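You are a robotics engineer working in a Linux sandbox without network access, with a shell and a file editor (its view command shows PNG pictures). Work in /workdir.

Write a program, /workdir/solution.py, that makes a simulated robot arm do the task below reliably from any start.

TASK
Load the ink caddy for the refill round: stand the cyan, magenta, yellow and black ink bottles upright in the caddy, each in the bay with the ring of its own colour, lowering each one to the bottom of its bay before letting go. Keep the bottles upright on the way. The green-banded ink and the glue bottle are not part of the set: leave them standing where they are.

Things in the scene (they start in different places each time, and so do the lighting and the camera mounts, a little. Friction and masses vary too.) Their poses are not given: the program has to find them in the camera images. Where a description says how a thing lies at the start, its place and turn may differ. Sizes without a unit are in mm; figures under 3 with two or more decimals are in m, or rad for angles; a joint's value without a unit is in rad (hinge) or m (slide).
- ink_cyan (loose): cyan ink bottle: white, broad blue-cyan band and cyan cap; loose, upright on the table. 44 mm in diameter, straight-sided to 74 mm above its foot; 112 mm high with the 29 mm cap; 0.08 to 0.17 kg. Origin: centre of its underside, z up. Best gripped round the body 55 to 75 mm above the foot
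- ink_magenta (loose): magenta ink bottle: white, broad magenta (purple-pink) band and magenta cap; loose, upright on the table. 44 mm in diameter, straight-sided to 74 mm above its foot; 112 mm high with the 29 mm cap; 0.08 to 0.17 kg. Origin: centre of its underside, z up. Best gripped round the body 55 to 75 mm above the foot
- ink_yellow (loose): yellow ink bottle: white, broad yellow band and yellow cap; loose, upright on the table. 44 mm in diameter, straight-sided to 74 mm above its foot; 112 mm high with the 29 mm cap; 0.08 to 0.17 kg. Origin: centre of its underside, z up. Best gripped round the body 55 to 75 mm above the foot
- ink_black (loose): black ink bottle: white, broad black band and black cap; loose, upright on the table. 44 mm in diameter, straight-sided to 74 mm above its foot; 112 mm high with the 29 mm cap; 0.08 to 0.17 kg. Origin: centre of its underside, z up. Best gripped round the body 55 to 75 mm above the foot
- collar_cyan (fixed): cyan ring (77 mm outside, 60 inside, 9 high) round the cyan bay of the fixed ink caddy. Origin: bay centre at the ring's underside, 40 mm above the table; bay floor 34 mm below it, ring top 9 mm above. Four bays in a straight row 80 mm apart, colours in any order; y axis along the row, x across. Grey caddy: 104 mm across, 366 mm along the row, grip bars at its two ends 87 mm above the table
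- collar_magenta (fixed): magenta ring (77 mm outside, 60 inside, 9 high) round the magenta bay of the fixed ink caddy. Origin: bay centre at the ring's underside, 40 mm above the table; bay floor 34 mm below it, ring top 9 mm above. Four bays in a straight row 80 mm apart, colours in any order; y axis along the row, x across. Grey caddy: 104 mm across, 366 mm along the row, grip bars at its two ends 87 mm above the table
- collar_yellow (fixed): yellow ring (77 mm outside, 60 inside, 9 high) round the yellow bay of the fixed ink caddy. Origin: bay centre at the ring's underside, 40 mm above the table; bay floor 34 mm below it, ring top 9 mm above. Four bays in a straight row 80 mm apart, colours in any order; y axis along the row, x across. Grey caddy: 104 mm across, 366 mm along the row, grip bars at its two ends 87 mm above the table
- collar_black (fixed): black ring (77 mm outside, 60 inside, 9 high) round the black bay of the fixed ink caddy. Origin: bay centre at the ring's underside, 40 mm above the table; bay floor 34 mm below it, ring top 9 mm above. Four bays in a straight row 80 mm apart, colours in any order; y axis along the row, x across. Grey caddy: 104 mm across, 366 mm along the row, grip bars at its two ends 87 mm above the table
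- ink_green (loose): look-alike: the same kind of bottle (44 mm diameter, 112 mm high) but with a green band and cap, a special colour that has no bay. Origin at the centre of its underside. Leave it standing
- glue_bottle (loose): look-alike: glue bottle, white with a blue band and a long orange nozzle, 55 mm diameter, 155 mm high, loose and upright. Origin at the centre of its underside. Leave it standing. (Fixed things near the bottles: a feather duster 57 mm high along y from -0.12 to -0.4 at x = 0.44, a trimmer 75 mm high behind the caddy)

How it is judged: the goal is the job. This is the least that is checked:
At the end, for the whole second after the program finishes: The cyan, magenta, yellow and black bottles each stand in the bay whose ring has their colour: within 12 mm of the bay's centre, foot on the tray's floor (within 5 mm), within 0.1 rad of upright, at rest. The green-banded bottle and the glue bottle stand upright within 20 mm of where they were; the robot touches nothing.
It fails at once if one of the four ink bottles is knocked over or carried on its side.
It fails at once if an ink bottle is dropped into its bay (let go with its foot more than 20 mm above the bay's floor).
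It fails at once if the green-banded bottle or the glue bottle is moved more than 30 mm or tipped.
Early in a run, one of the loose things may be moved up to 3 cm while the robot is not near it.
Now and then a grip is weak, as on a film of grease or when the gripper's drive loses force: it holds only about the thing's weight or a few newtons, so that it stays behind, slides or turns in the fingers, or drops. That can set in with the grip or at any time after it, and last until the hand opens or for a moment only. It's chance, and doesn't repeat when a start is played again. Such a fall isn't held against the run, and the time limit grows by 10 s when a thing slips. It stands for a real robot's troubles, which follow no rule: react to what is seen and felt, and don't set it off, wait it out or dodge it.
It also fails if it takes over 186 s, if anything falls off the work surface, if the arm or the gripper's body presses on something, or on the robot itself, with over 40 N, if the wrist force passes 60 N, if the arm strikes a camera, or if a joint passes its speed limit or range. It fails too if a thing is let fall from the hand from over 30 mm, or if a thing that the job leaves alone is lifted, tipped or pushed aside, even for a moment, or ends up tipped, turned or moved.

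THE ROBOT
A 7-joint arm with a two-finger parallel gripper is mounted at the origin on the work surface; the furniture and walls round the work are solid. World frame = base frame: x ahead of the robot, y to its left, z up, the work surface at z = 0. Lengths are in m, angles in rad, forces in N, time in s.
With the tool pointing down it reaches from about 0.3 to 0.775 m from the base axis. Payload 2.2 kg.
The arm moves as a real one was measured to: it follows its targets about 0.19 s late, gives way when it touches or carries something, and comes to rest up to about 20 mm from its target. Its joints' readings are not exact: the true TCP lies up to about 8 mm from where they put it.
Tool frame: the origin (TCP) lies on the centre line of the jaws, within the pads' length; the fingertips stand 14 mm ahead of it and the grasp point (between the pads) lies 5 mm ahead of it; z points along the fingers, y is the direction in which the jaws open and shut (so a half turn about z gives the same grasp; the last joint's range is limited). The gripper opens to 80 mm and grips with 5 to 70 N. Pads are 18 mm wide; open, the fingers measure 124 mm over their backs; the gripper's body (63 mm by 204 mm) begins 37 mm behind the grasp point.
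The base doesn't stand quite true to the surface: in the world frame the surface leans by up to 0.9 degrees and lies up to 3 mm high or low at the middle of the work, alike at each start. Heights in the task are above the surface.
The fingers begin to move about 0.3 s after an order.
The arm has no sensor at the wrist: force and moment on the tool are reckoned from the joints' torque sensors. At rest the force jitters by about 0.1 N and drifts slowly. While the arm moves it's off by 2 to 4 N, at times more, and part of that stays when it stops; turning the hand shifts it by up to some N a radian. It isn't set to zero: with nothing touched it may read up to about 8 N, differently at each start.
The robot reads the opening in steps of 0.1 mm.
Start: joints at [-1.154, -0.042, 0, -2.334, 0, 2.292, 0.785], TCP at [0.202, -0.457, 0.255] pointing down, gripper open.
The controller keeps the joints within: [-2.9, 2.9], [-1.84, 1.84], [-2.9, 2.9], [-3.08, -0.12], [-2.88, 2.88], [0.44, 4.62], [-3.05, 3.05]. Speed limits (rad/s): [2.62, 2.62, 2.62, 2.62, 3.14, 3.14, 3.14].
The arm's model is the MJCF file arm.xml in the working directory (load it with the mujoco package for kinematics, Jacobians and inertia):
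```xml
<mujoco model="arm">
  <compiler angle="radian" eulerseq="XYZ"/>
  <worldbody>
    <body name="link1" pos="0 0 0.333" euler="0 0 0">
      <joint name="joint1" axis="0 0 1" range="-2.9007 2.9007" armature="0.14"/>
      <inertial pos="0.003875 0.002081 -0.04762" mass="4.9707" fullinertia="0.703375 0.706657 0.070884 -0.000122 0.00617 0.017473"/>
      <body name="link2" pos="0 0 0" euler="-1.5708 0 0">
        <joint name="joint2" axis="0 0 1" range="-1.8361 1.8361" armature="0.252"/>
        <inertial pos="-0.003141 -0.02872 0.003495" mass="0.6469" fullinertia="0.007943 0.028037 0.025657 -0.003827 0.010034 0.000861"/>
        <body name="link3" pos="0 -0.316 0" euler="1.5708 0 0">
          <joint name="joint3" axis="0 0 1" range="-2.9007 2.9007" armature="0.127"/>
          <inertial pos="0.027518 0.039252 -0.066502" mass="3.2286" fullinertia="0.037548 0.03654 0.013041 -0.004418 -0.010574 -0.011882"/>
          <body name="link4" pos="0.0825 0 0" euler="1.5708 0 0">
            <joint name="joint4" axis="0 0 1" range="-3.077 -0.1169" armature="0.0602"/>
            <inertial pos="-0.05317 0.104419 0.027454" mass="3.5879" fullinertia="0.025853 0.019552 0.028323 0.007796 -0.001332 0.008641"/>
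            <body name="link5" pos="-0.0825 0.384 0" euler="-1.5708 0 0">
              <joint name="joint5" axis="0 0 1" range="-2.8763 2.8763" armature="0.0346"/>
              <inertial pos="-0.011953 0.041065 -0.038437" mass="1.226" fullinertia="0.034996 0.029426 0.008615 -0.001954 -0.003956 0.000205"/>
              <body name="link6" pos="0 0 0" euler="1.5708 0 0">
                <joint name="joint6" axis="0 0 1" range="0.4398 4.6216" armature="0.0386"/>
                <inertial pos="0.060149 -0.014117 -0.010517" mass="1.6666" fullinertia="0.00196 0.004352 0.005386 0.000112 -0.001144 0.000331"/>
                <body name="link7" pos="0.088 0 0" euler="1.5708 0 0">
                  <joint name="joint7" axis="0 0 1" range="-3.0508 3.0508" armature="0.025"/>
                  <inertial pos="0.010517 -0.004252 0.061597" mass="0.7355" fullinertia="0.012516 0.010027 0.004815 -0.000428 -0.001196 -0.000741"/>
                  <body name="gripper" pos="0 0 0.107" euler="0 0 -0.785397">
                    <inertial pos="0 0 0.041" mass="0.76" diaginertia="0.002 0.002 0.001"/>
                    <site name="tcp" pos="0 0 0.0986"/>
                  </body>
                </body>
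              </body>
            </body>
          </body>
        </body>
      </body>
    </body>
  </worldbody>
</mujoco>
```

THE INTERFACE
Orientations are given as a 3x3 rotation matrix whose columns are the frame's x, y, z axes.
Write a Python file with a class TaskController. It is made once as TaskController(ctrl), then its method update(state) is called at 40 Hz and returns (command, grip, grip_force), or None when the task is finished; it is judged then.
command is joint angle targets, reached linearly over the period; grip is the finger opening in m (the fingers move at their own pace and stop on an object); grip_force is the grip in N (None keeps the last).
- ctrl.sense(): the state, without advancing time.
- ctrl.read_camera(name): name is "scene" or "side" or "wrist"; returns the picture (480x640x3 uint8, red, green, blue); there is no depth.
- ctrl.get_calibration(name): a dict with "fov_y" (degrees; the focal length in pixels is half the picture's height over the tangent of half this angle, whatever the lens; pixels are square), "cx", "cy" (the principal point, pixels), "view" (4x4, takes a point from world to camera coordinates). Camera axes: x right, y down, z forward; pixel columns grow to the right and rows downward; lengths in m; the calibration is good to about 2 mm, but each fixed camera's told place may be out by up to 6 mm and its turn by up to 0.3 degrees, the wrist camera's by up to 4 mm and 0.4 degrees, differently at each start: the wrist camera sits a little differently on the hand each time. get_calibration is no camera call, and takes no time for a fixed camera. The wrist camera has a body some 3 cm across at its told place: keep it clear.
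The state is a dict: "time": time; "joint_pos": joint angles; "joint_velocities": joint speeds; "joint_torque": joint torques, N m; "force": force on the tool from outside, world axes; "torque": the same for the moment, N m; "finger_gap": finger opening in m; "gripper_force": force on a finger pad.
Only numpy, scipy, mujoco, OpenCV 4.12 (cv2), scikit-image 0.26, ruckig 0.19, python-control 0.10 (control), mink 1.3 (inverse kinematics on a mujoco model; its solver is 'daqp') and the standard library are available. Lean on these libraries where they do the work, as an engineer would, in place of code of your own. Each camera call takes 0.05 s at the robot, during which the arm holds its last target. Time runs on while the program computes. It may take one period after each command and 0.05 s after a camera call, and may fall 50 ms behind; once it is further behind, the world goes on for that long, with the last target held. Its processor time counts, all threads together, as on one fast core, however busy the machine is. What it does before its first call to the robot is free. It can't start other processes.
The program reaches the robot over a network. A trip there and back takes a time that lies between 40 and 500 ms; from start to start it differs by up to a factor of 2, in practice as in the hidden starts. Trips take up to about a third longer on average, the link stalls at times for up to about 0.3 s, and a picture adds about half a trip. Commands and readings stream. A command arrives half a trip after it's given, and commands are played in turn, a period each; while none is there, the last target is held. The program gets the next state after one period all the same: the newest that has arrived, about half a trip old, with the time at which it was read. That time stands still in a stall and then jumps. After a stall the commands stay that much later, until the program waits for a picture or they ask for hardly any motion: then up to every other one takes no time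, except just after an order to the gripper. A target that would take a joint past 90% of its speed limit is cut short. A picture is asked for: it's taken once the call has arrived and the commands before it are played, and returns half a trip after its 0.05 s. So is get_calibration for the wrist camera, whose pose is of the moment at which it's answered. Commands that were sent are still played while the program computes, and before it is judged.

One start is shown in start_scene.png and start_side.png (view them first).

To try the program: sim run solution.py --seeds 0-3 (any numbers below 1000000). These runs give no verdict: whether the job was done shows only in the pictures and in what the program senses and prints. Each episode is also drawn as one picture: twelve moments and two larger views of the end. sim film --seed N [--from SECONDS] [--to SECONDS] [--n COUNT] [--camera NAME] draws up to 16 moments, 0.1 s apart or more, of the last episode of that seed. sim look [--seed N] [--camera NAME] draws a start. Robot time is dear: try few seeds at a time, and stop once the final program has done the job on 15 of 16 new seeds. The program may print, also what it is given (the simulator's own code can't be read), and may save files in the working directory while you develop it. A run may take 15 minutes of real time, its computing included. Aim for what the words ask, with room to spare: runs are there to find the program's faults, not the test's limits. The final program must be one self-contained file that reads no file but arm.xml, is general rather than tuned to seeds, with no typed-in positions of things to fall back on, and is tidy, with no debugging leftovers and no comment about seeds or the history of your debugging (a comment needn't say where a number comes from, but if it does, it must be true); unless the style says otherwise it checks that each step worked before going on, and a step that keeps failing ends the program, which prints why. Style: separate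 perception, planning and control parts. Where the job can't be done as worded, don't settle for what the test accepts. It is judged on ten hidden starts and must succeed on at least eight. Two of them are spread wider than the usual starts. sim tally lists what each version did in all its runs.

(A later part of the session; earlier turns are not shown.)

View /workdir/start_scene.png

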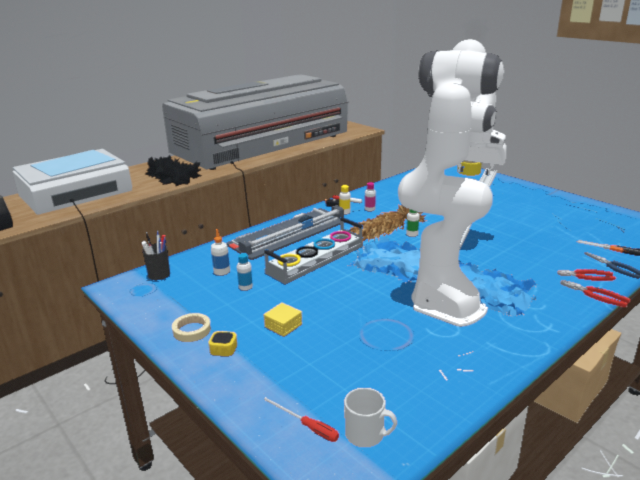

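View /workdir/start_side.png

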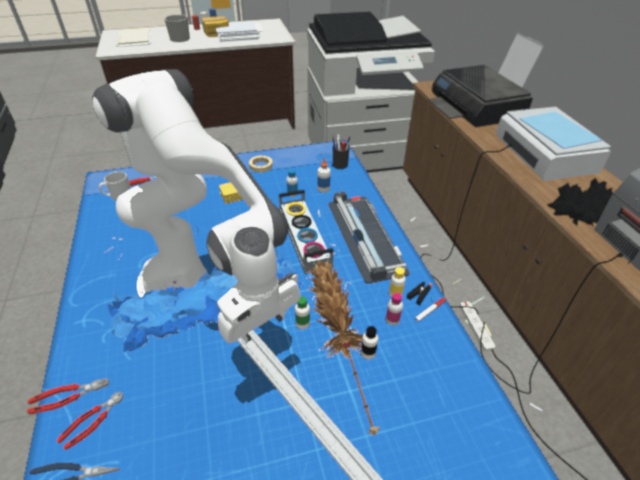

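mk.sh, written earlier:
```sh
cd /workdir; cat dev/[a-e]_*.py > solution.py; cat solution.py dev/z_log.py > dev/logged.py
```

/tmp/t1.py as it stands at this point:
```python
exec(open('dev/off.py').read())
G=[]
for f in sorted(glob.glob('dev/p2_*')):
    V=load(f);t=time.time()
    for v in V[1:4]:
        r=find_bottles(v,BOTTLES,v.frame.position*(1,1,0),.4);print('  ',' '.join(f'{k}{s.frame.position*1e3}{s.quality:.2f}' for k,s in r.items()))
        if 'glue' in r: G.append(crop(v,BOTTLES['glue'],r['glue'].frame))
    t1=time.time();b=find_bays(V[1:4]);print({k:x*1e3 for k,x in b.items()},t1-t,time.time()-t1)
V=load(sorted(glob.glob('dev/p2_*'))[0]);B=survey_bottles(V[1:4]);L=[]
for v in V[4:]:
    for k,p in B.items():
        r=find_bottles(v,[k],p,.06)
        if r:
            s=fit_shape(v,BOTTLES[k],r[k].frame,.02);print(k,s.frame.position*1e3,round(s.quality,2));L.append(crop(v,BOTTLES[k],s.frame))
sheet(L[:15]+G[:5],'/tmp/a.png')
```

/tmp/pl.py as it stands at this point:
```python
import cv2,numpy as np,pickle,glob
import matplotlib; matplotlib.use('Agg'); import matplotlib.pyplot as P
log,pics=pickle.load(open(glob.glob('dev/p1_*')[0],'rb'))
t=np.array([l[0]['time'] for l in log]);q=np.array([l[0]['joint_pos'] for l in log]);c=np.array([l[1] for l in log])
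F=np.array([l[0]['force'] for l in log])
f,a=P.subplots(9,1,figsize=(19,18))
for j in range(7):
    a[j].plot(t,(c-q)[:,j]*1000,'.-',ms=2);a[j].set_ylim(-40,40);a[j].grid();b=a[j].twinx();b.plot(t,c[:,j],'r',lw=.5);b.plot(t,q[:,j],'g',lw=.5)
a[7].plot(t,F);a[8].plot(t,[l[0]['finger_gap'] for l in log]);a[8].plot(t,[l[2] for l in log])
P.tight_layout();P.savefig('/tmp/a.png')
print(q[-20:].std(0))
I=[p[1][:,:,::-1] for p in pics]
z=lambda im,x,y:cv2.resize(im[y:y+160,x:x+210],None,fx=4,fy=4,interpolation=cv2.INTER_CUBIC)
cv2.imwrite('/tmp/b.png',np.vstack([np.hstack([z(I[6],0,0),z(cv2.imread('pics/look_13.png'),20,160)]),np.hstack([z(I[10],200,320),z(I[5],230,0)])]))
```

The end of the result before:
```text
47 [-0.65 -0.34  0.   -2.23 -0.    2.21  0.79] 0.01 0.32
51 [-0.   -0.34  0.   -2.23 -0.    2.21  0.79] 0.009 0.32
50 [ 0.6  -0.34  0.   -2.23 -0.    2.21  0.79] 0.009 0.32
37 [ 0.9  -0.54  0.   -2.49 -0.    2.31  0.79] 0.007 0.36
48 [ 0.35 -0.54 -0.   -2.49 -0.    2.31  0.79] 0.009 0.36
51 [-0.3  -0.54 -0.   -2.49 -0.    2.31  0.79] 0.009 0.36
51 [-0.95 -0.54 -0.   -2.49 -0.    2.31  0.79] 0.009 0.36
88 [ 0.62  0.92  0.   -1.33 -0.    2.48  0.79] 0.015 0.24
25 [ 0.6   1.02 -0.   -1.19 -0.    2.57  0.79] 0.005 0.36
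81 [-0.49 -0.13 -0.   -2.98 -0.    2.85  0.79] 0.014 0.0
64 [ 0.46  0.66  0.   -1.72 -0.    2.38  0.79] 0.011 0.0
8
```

```bash
cd /workdir; sh dev/mk.sh; sim run dev/logged.py --seeds 2; cat $(ls -t dev/runs/*.txt | head -1)
```

```text
seed 2: ran (121.49 s, 2.48 s of it while the program computed)
  peaks (forces smoothed over 0.04 s; joint_speed as a share of its limit): {'wrist_N': 5.41, 'joint_speed': 0.52}
  printed:
    [ 19.0 s] black: the bottle slid 13 mm in the fingers when lifted
    [ 48.0 s] black stands in its bay, 3.2 mm off centre
    [ 71.3 s] cyan stands in its bay, 3.5 mm off centre
    [ 94.5 s] magenta stands in its bay, 2.9 mm off centre
    [119.9 s] yellow stands in its bay, 3.9 mm off centre
    [119.9 s] done: all four bottles were seen standing in their bays
    dev/runs/r217975343 [ 81.6   3.  -80.3]
seed 2 drawn, picture: /workdir/pics/film_7_2.png
1 run
0.2-2.1 move [ 406.  -308.6  450. ] err [-1.5  5.4  2.8] [0.9 0.5 6.9] dF [-0.7 -0.2 -0.3] gap 80.0 0.0 tw 0.00 p 0.32
2.6-4.5 move [510.   0. 450.] err [-0.2  3.3 -2.7] [-1.4  7.9  6.2] dF [1.8 1.5 2.6] gap 80.0 0.0 tw 0.00 p 0.32
5.0-7.0 move [420.9 288.  450. ] err [-0.7  0.4  0.9] [ 2.8 -0.2  1.9] dF [-3.   0.5 -2.7] gap 80.0 0.0 tw 0.00 p 0.32
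7.5-10.8 move [492.1 400.9 205. ] err [ 2.7  2.  -4.3] [-1.3  2.8 -0.4] dF [ 1.2 -0.6 -1.2] gap 58.0 0.0 tw 0.00 p 0.00
    fit pic 3 bottle black [488.7 402.7   4.2] d [ 1.5 -1.4 -0.1] lean [-18.5  17.5] q 1.00 cap in tool [-4.8 -6.2 94.6]
11.3-13.1 move [488.7 402.7 145.2] err [-3.  -2.7 -4.5] [-0.7  1.8  1.5] dF [-1.2  0.1  1.9] gap 58.0 0.0 tw -0.01 p 0.00
    fit pic 4 bottle black [487.4 404.2   4.9] d [ 1.3 -1.4 -0.2] lean [-16.7  16.2] q 0.99 cap in tool [ 3.6 -4.5 33.8]
13.6-15.6 move [485.7 405.8 111.9] err [0.8 0.8 1.5] [-1.5  2.2  0.6] dF [-0.4  2.5  0.2] gap 58.0 0.0 tw -0.01 p 0.00
15.6-16.4 move [485.7 405.8 111.9] err [0.9 0.8 0.5] [ 2.5 -2.6  0.6] dF [ 0.9 -0.3 -0.4] gap 58.0 0.0 tw -0.01 p 0.00
17.5-18.6 move [486.7 406.7 124.4] err [1.  0.7 2. ] [ 3.2 -3.5 -0.1] dF [-0.3  1.  -0.2] gap 28.4 11.5 tw -0.01 p 0.00
    fit pic 5 bottle black [486.6 405.3   5.6] d [ -2.2   0.2 -13.2] lean [-0.7  9.8] q 0.98 cap in tool [-1.7  0.1 18.7]
black: the bottle slid 13 mm in the fingers when lifted
19.5-20.5 move [488.5 406.2 130.7] err [-0.3  0.3 -1. ] [-0.2  0.6 -1.6] dF [-0.3 -0.5 -1.5] gap 27.6 11.5 tw -0.01 p 0.01
20.5-21.7 move [488.5 406.2 118.7] err [-0.4  0.1  4.1] [-0.9  1.4 -1.6] dF [ 0.5 -0.3  2.8] gap 28.7 11.5 tw -0.01 p 0.01
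21.7-22.4 move [488.  406.3 122.7] err [-0.  0. -0.] [ 0.2  0.1 -0. ] dF [ 0.1 -0.5 -1. ] gap 33.4 0.1 tw -0.01 p 0.01
23.4-24.9 move [488.  406.3 205. ] err [0.6 0.5 6. ] [ 0.9 -0.8 -0. ] dF [ 0.8 -1.5 -0.7] gap 58.0 0.0 tw -0.01 p 0.01
24.9-25.9 move [487.4 404.2 205. ] err [-1.8 -2.  -5.2] [-2.2  2.8 -3. ] dF [ 0.1 -0.   0.7] gap 58.0 0.0 tw 0.00 p 0.00
    fit pic 6 bottle black [488.4 403.5   4.2] d [ 1.5 -1.5 -0.4] lean [-19.7  16.9] q 1.00 cap in tool [ 2.8 -1.9 93.6]
26.4-28.2 move [488.4 403.5 145.2] err [-1.4 -0.9 -6.5] [-1.3  1.8 -0.7] dF [-0.3  1.2 -0.8] gap 58.0 0.0 tw -0.00 p 0.00
    fit pic 7 bottle black [486.9 404.9   4.9] d [ 1.4 -1.4 -0.2] lean [-17.6  16.1] q 0.99 cap in tool [ 1.1 -4.2 31.8]
28.6-30.6 move [485.1 406.5 111.9] err [0.9 0.7 1.6] [-1.7  2.2  3.8] dF [-1.  -0.4 -0.2] gap 58.0 0.0 tw -0.01 p 0.00
30.6-31.6 move [485.1 406.5 111.9] err [1.  0.8 0.6] [ 2.4 -2.7  0.8] dF [ 0.7  0.5 -0.2] gap 58.0 0.0 tw -0.01 p 0.00
32.6-33.7 move [486.2 407.3 124.4] err [0.7 0.6 1. ] [ 2.5 -2.7 -0. ] dF [-0.7 -0.1 -2.6] gap 28.5 40.0 tw -0.01 p 0.00
    fit pic 8 bottle black [487.3 406.5  18.8] d [-0.6  0.8  0.9] lean [-12.5   7.1] q 0.96 cap in tool [-1.1 -0.   4.6]
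34.2-38.6 move [469.4  -9.9 185.3] err [-1.5 -3.1 -4.4] [0.1 5.2 0.4] dF [ 1.4 -1.4  1.2] gap 28.5 40.0 tw -0.00 p 0.01
    fit pic 9 bottle black [466.3 -14.6  75.8] d [-0.5 -0.2  1.6] lean [15.9 15.8] q 0.74 cap in tool [ 0.  -0.1  3.1]
    fit pic 9 ring black [469.2  -6.7  45.1] d [0.4 4.6 1.4] lean [-0.5  0.7] q 1.00 cap in tool [ 1.  -6.5 33.8]
39.1-40.2 move [470.2  -5.1 173.1] err [-0.7  3.1  1.9] [0.2 1.9 2.2] dF [-0.7 -0.1 -0.8] gap 28.5 40.0 tw -0.01 p 0.01
    fit pic 10 bottle black [468.1  -3.4  69.6] d [-0.2  0.1 -0.4] lean [12.  14.3] q 0.65 cap in tool [-0.2 -0.   3.5]
    fit pic 10 ring black [469.3  -6.4  45.8] d [0.1 0.3 0.7] lean [-0.2  0.8] q 1.00 cap in tool [-0.4  4.3 27.3]
40.6-42.9 move [470.7  -4.9 122.2] err [-0.8  0.4 -1. ] [ 0.1  0.9 -3.5] dF [ 0.8 -0.1  2.3] gap 28.5 40.0 tw -0.01 p 0.01
42.9-44.3 move [470.7  -4.9 110.2] err [1.1 0.3 9. ] [ 0.1 -2.2 -1.3] dF [-1.5  0.4  6.1] gap 28.5 40.0 tw -0.01 p 0.01
44.3-45.0 move [471.8  -4.6 119.2] err [ 0.1 -0.   0.1] [ 0.1 -0.2  0. ] dF [ 1.7 -0.1 -4.2] gap 40.1 0.0 tw -0.01 p 0.01
46.0-47.5 move [471.9  -4.6 205. ] err [ 2.  -0.   8.5] [ 0. -7.  0.] dF [-0.8 -1.  -3.2] gap 58.0 0.0 tw -0.01 p 0.01
    fit pic 11 bottle black [470.9  -9.1  12.1] d [-0.  -1.8  0.4] lean [ 2.9 20.4] q 0.83 cap in tool [-4.1  2.5 99.4]
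black stands in its bay, 3.2 mm off centre
48.0-50.1 move [597.1 344.2 205. ] err [ 2.3  2.1 -4.5] [-3.3  0.1  4.9] dF [-0.3  3.6  1.3] gap 58.0 0.0 tw 0.00 p 0.00
    fit pic 12 bottle cyan [599.5 343.1   6.7] d [ 1.4 -1.6 -1.4] lean [-23.4  17.2] q 0.97 cap in tool [-2.5 -0.3 91.9]
50.6-52.3 move [599.5 343.1 147.7] err [-2.1 -3.4 -4.5] [-1.   2.2 -5.7] dF [ 1.9 -0.7  1.1] gap 58.0 0.0 tw 0.01 p 0.00
    fit pic 13 bottle cyan [598.6 344.6   6.8] d [ 1.3 -1.5 -1. ] lean [-22.4  16.6] q 0.99 cap in tool [ 2.4 -6.2 34.4]
52.8-54.8 move [596.4 346.3 113.8] err [0.2 1.6 1.3] [-1.1  2.3  3.8] dF [-2.5 -1.6 -0.9] gap 58.0 0.0 tw 0.00 p 0.00
54.8-55.6 move [596.4 346.3 113.8] err [1.6 0.2 0.6] [ 2.1 -3.2 -0. ] dF [-0.   0.3 -0.1] gap 58.0 0.0 tw 0.00 p 0.00
56.6-57.7 move [598.1 346.5 126.4] err [1.  0.6 2. ] [ 2.6 -4.1 -0. ] dF [ 0.2  0.5 -2.3] gap 28.5 40.0 tw 0.00 p 0.00
    fit pic 14 bottle cyan [599.7 346.4  21.5] d [-0.3  1.   0.7] lean [-20.1  -0.3] q 1.00 cap in tool [-1.5 -0.1  4.8]
58.2-62.2 move [465.7  71.4 188.6] err [-1.1 -4.2 -5.3] [-1.1  4.  -5.5] dF [-1.3  0.1  1.4] gap 28.5 40.0 tw 0.75 p 0.01
    fit pic 15 bottle cyan [465.4  67.   76.7] d [0.3 0.3 0.2] lean [-17.5  -9.5] q 0.71 cap in tool [-1.6 -0.   4.6]
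    fit pic 15 ring cyan [467.3  74.8  45.7] d [ 0.7  3.7 -1. ] lean [-0.9  0.5] q 0.94 cap in tool [ 7.4 -2.7 35.6]
62.7-63.8 move [466.1  74.9 175.3] err [-0.6  2.6  3.9] [-0.5  1.7  6. ] dF [ 2.1 -2.6  0.4] gap 28.5 40.0 tw 0.74 p 0.01
    fit pic 16 bottle cyan [466.6  77.3  72.2] d [-0.2 -0.1 -0.6] lean [-20.5 -12.3] q 0.73 cap in tool [-1.9 -0.1  5.2]
    fit pic 16 ring cyan [467.3  75.2  46.4] d [-0.1  0.4  0.7] lean [-0.7  0.6] q 0.94 cap in tool [-1.1  2.5 31. ]
64.3-66.6 move [466.3  75.4 124.5] err [-0.4  0.5 -0.3] [ 0.7 -0.9 -3. ] dF [-0.7  1.4  0.1] gap 28.5 40.0 tw 0.75 p 0.01
66.6-67.8 move [466.3  75.4 112.5] err [1.  0.8 6.9] [ 0.6 -1.2 -1.1] dF [-1.7  0.6  3.7] gap 28.5 40.0 tw 0.75 p 0.01
67.8-68.5 move [467.3  76.2 119.5] err [0.1 0.  0.1] [-0.  -0.6 -0.5] dF [ 1.6 -0.5 -3.7] gap 33.9 0.0 tw 0.74 p 0.01
69.4-70.8 move [467.4  76.3 205. ] err [1.9 1.  8.6] [ 2.8 -7.1  2.3] dF [ 1.1 -1.2  1.2] gap 58.0 0.0 tw 0.74 p 0.01
    fit pic 17 bottle cyan [468.4  71.9  11.3] d [ 1.6 -1.6 -1. ] lean [-21.4  14.1] q 0.87 cap in tool [-6.4 -0.3 99.6]
cyan stands in its bay, 3.5 mm off centre
71.3-73.5 move [ 359.6 -275.9  205. ] err [-2.4 -1.6  0.4] [-0.8 -1.5 -0.1] dF [ 0.8  0.2 -1.2] gap 58.0 0.0 tw 0.00 p 0.00
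    fit pic 18 bottle magenta [ 362.  -275.5    7.9] d [-0.6 -1.5 -2. ] lean [ 0.5 25.8] q 1.00 cap in tool [ 0.9 -6.6 95.5]
74.0-75.7 move [ 362.  -275.5  148.9] err [ 0.6  4.  -5.1] [2.9 3.4 2.8] dF [-1.7 -1.4  0.2] gap 58.0 0.0 tw -0.00 p 0.00
    fit pic 19 bottle magenta [ 363.4 -273.6    7.7] d [-0.3 -1.5 -1.2] lean [-4.  24.6] q 1.00 cap in tool [ 0.2 -0.5 34.2]
76.2-77.9 move [ 363.  -271.1  114.6] err [-0.7 -0.1  1.2] [1.  0.8 0.6] dF [2.5 0.9 1.1] gap 58.0 0.0 tw -0.01 p 0.00
78.9-80.0 move [ 362.3 -271.2  127.8] err [ 1.2 -0.9  3.8] [-3.4 -5.  -0. ] dF [-0.5 -0.1 -3.4] gap 28.4 40.0 tw -0.01 p -0.00
    fit pic 20 bottle magenta [ 365.7 -274.2   23.9] d [0.6 0.7 0.4] lean [-17.8  18.3] q 1.00 cap in tool [ 0.4 -0.1  5.8]
80.5-85.3 move [463.4 149.9 191.3] err [-2.  -0.9 -6.3] [-2.4  4.6 -2.1] dF [-0.6  2.   0.5] gap 28.4 40.0 tw 0.60 p 0.00
    fit pic 21 bottle magenta [463.2 151.2  77.2] d [ 0.2  0.3 -0.1] lean [-17.1 -18.6] q 0.70 cap in tool [ 0.3 -0.1  5.9]
    fit pic 21 ring magenta [465.1 155.5  45.7] d [-0.3  3.4 -2.8] lean [-0.8  0.7] q 0.96 cap in tool [ 7.5 -1.1 37.3]
85.8-86.9 move [462.8 153.  176.5] err [ 0.1 -0.8  2.9] [-1.4  2.4  2.9] dF [ 0.1 -0.  -0.4] gap 28.4 40.0 tw 0.60 p 0.00
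    fit pic 22 bottle magenta [465.3 154.6  71.7] d [-0.  -0.  -0.1] lean [-20.3 -20.2] q 0.73 cap in tool [ 0.3 -0.1  6. ]
    fit pic 22 ring magenta [465.  155.7  45.4] d [-0.1  0.2 -0.3] lean [-0.9  0.3] q 0.97 cap in tool [ 3.7 -0.7 32.3]
87.4-89.8 move [462.8 153.4 124.3] err [-0.3 -0.5 -0.8] [ 1.   0.1 -1. ] dF [-2.4  0.4  1. ] gap 28.4 40.0 tw 0.60 p 0.00
89.8-91.0 move [462.8 153.4 112.3] err [0.5 1.3 7.7] [ 1.  -0.9  1.3] dF [-0.9 -0.2  5.8] gap 28.4 40.0 tw 0.60 p 0.00
91.0-91.7 move [463.3 154.7 120. ] err [0.1 0.  0.1] [-0.  -0.3  0.1] dF [ 1.4  0.  -3.8] gap 40.9 0.0 tw 0.60 p 0.00
92.6-94.1 move [463.3 154.7 205. ] err [1.9 0.8 8.4] [ 2.6 -6.4  0.6] dF [ 0. -1. -2.] gap 58.0 0.0 tw 0.60 p 0.00
    fit pic 23 bottle magenta [466.  152.9  10.8] d [ 2.  -1.1 -1.2] lean [-27.2   8.9] q 0.86 cap in tool [ -3.5  -0.9 100.5]
magenta stands in its bay, 2.9 mm off centre
94.5-96.9 move [ 614.  -336.4  205. ] err [ 1.8 -1.1 -3.3] [2.  0.3 1.4] dF [ 1.1 -1.7 -0.6] gap 58.0 0.0 tw 0.45 p 0.00
    fit pic 24 bottle yellow [ 624.1 -304.7    9.9] d [-0.6 -2.2 -0.5] lean [ 5.  26.8] q 0.99 cap in tool [  7.1 -35.7  89.9]
97.4-99.3 move [ 624.1 -304.7  150.9] err [-0.2  5.4 -5. ] [-1.2  2.9  1.1] dF [1.2 2.7 2.2] gap 58.0 0.0 tw 0.40 p 0.00
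    fit pic 25 bottle yellow [ 624.5 -303.    10.4] d [-0.1 -2.4  0.1] lean [ 2.2 28.7] q 1.00 cap in tool [ 0.8  0.7 33.7]
99.8-101.5 move [ 624.7 -300.1  117.3] err [-1.9 -4.2  0.3] [ 1.3  3.3 -3.8] dF [-0.3 -0.8 -1.4] gap 58.0 0.0 tw 0.40 p 0.00
101.5-102.4 move [ 624.7 -300.1  117.3] err [2.4 0.8 1. ] [-2.3 -4.1  4.5] dF [-0.8 -0.7 -0.4] gap 58.0 0.0 tw 0.40 p 0.00
102.4-103.3 move [ 624.7 -300.1  117.3] err [ 1.5 -1.   1. ] [-2.3 -4.1  0.5] dF [ 0.2  0.2 -0.2] gap 58.0 0.0 tw 0.40 p 0.00
103.3-104.1 move [ 624.7 -300.1  117.3] err [ 0.8 -0.6  0.5] [-0.9 -1.2  0.5] dF [ 0.4 -0.   0.1] gap 58.0 0.0 tw 0.40 p 0.00
105.2-106.2 move [ 625.5 -300.7  129.8] err [-0.2  0.1  0.3] [-0.2  1.3 -0. ] dF [ 0.1  1.2 -1.8] gap 28.8 13.8 tw 0.40 p 0.00
    fit pic 26 bottle yellow [ 624.4 -300.8   23.6] d [0.5 2.  1. ] lean [6.5 2.8] q 0.97 cap in tool [-0.1 -0.1  4.5]
106.7-111.7 move [464.6 232.2 188.7] err [-2.9  2.5 -6.5] [-1.5  4.4 -0.2] dF [-0.8 -0.2  0.9] gap 28.8 13.8 tw 0.45 p -0.00
    fit pic 27 bottle yellow [460.5 233.5  76. ] d [-0.5 -0.4  0.3] lean [14.3 14.7] q 0.69 cap in tool [0.4 0.  4.2]
    fit pic 27 ring yellow [462.8 236.1  45.6] d [-1.6  4.6 -1.7] lean [-1.1 -0. ] q 0.96 cap in tool [ 1.8 -0.  34.6]
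112.2-114.6 move [463.8 237.5 122.7] err [ 0.5 -2.   1. ] [-0.9  2.2  2.1] dF [ 0.1  0.5 -0.2] gap 28.8 13.8 tw 0.44 p -0.00
114.6-116.0 move [463.8 237.5 110.7] err [1.1 0.2 7.3] [ 1.6 -3.5  0.8] dF [-2.  -1.8  3.7] gap 28.9 13.8 tw 0.44 p -0.00
116.0-117.0 move [464.9 237.7 118. ] err [1.5 0.8 1.4] [ 0.7 -2.4 -2. ] dF [ 0.5 -0.1 -2.7] gap 56.9 0.0 tw 0.44 p -0.00
117.9-119.4 move [466.4 238.6 205. ] err [2.  1.  8.3] [ 2.  -6.1 -1.1] dF [ 2.   2.3 -0.2] gap 58.0 0.0 tw 0.44 p 0.00
    fit pic 28 bottle yellow [465.  232.9  11.7] d [ 1.2 -1.8  2.3] lean [-8.  29.3] q 0.88 cap in tool [-6.  -1.4 99.4]
yellow stands in its bay, 3.9 mm off centre
done: all four bottles were seen standing in their bays
```

View /workdir/pics/film_7_2.png

```bash
cd /workdir; cat > dev/rv.py <<'E'
exec(open('dev/off.py').read())
import os
def run(n=None):
    f=sorted(glob.glob('dev/runs/*.pkl'),key=os.path.getmtime)[-1] if n is None else glob.glob(f'dev/runs/*{n}.pkl')[0]
    L=pickle.load(open(f,'rb'));c=WristCamera.__new__(WristCamera);c.focal,c.centre=L['cam'][:2];c.mount=Frame(*L['cam'][2:])
    return L,lambda i:View(c,L['pics'][i][1],fk(L['pics'][i][2]),L['pics'][i][3])
def plot(L,f,lim=None):
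    import matplotlib; matplotlib.use('Agg'); import matplotlib.pyplot as P
    g=lambda k:np.array([l[0][k] for l in L['log']]);t=g('time');_,a=P.subplots(4,1,figsize=(18,10),sharex=True)
    a[0].plot(t,g('gripper_force'),'.-');a[1].plot(t,g('finger_gap')*1e3,'.-');a[1].set_ylim(24,31);a[2].plot(t,g('force'));a[3].plot(t,[fk(q).position for q in g('joint_pos')])
    for x in a:x.grid()
    if lim:P.xlim(*lim)
    P.tight_layout();P.savefig(f)
E
python3 - <<'E'
exec(open('dev/rv.py').read())
L,V=run();plot(L,'/tmp/b.png');O=[]
for i in (5,8,9,10,15,21,26,27,28):
    v=V(i);im=v.image[...,::-1].astype(np.uint8).copy();c={15:'cyan',21:'magenta'}.get(i,'black' if i<15 else 'yellow')
    s=fit_shape(v,BOTTLES[c],Frame.upright(v.tool.position-.107*UP),.01,.03,reaches=(14,8,4,3))
    p,a,f,st=match_edges(v,BOTTLES[c],s.frame,3,())
    for u,w in zip(v.project(s.frame.to_parent(p)),st):cv2.circle(im,tuple(u.round().astype(int)),1,(0,255,0) if w>.5 else (0,0,255),-1)
    cv2.drawContours(im,cv2.findContours(np.uint8(v.clear),0,2)[0],-1,(255,255,255));O.append(im)
sheet(O,'/tmp/a.png',3)
E
```

View /tmp/a.png

View /tmp/b.png

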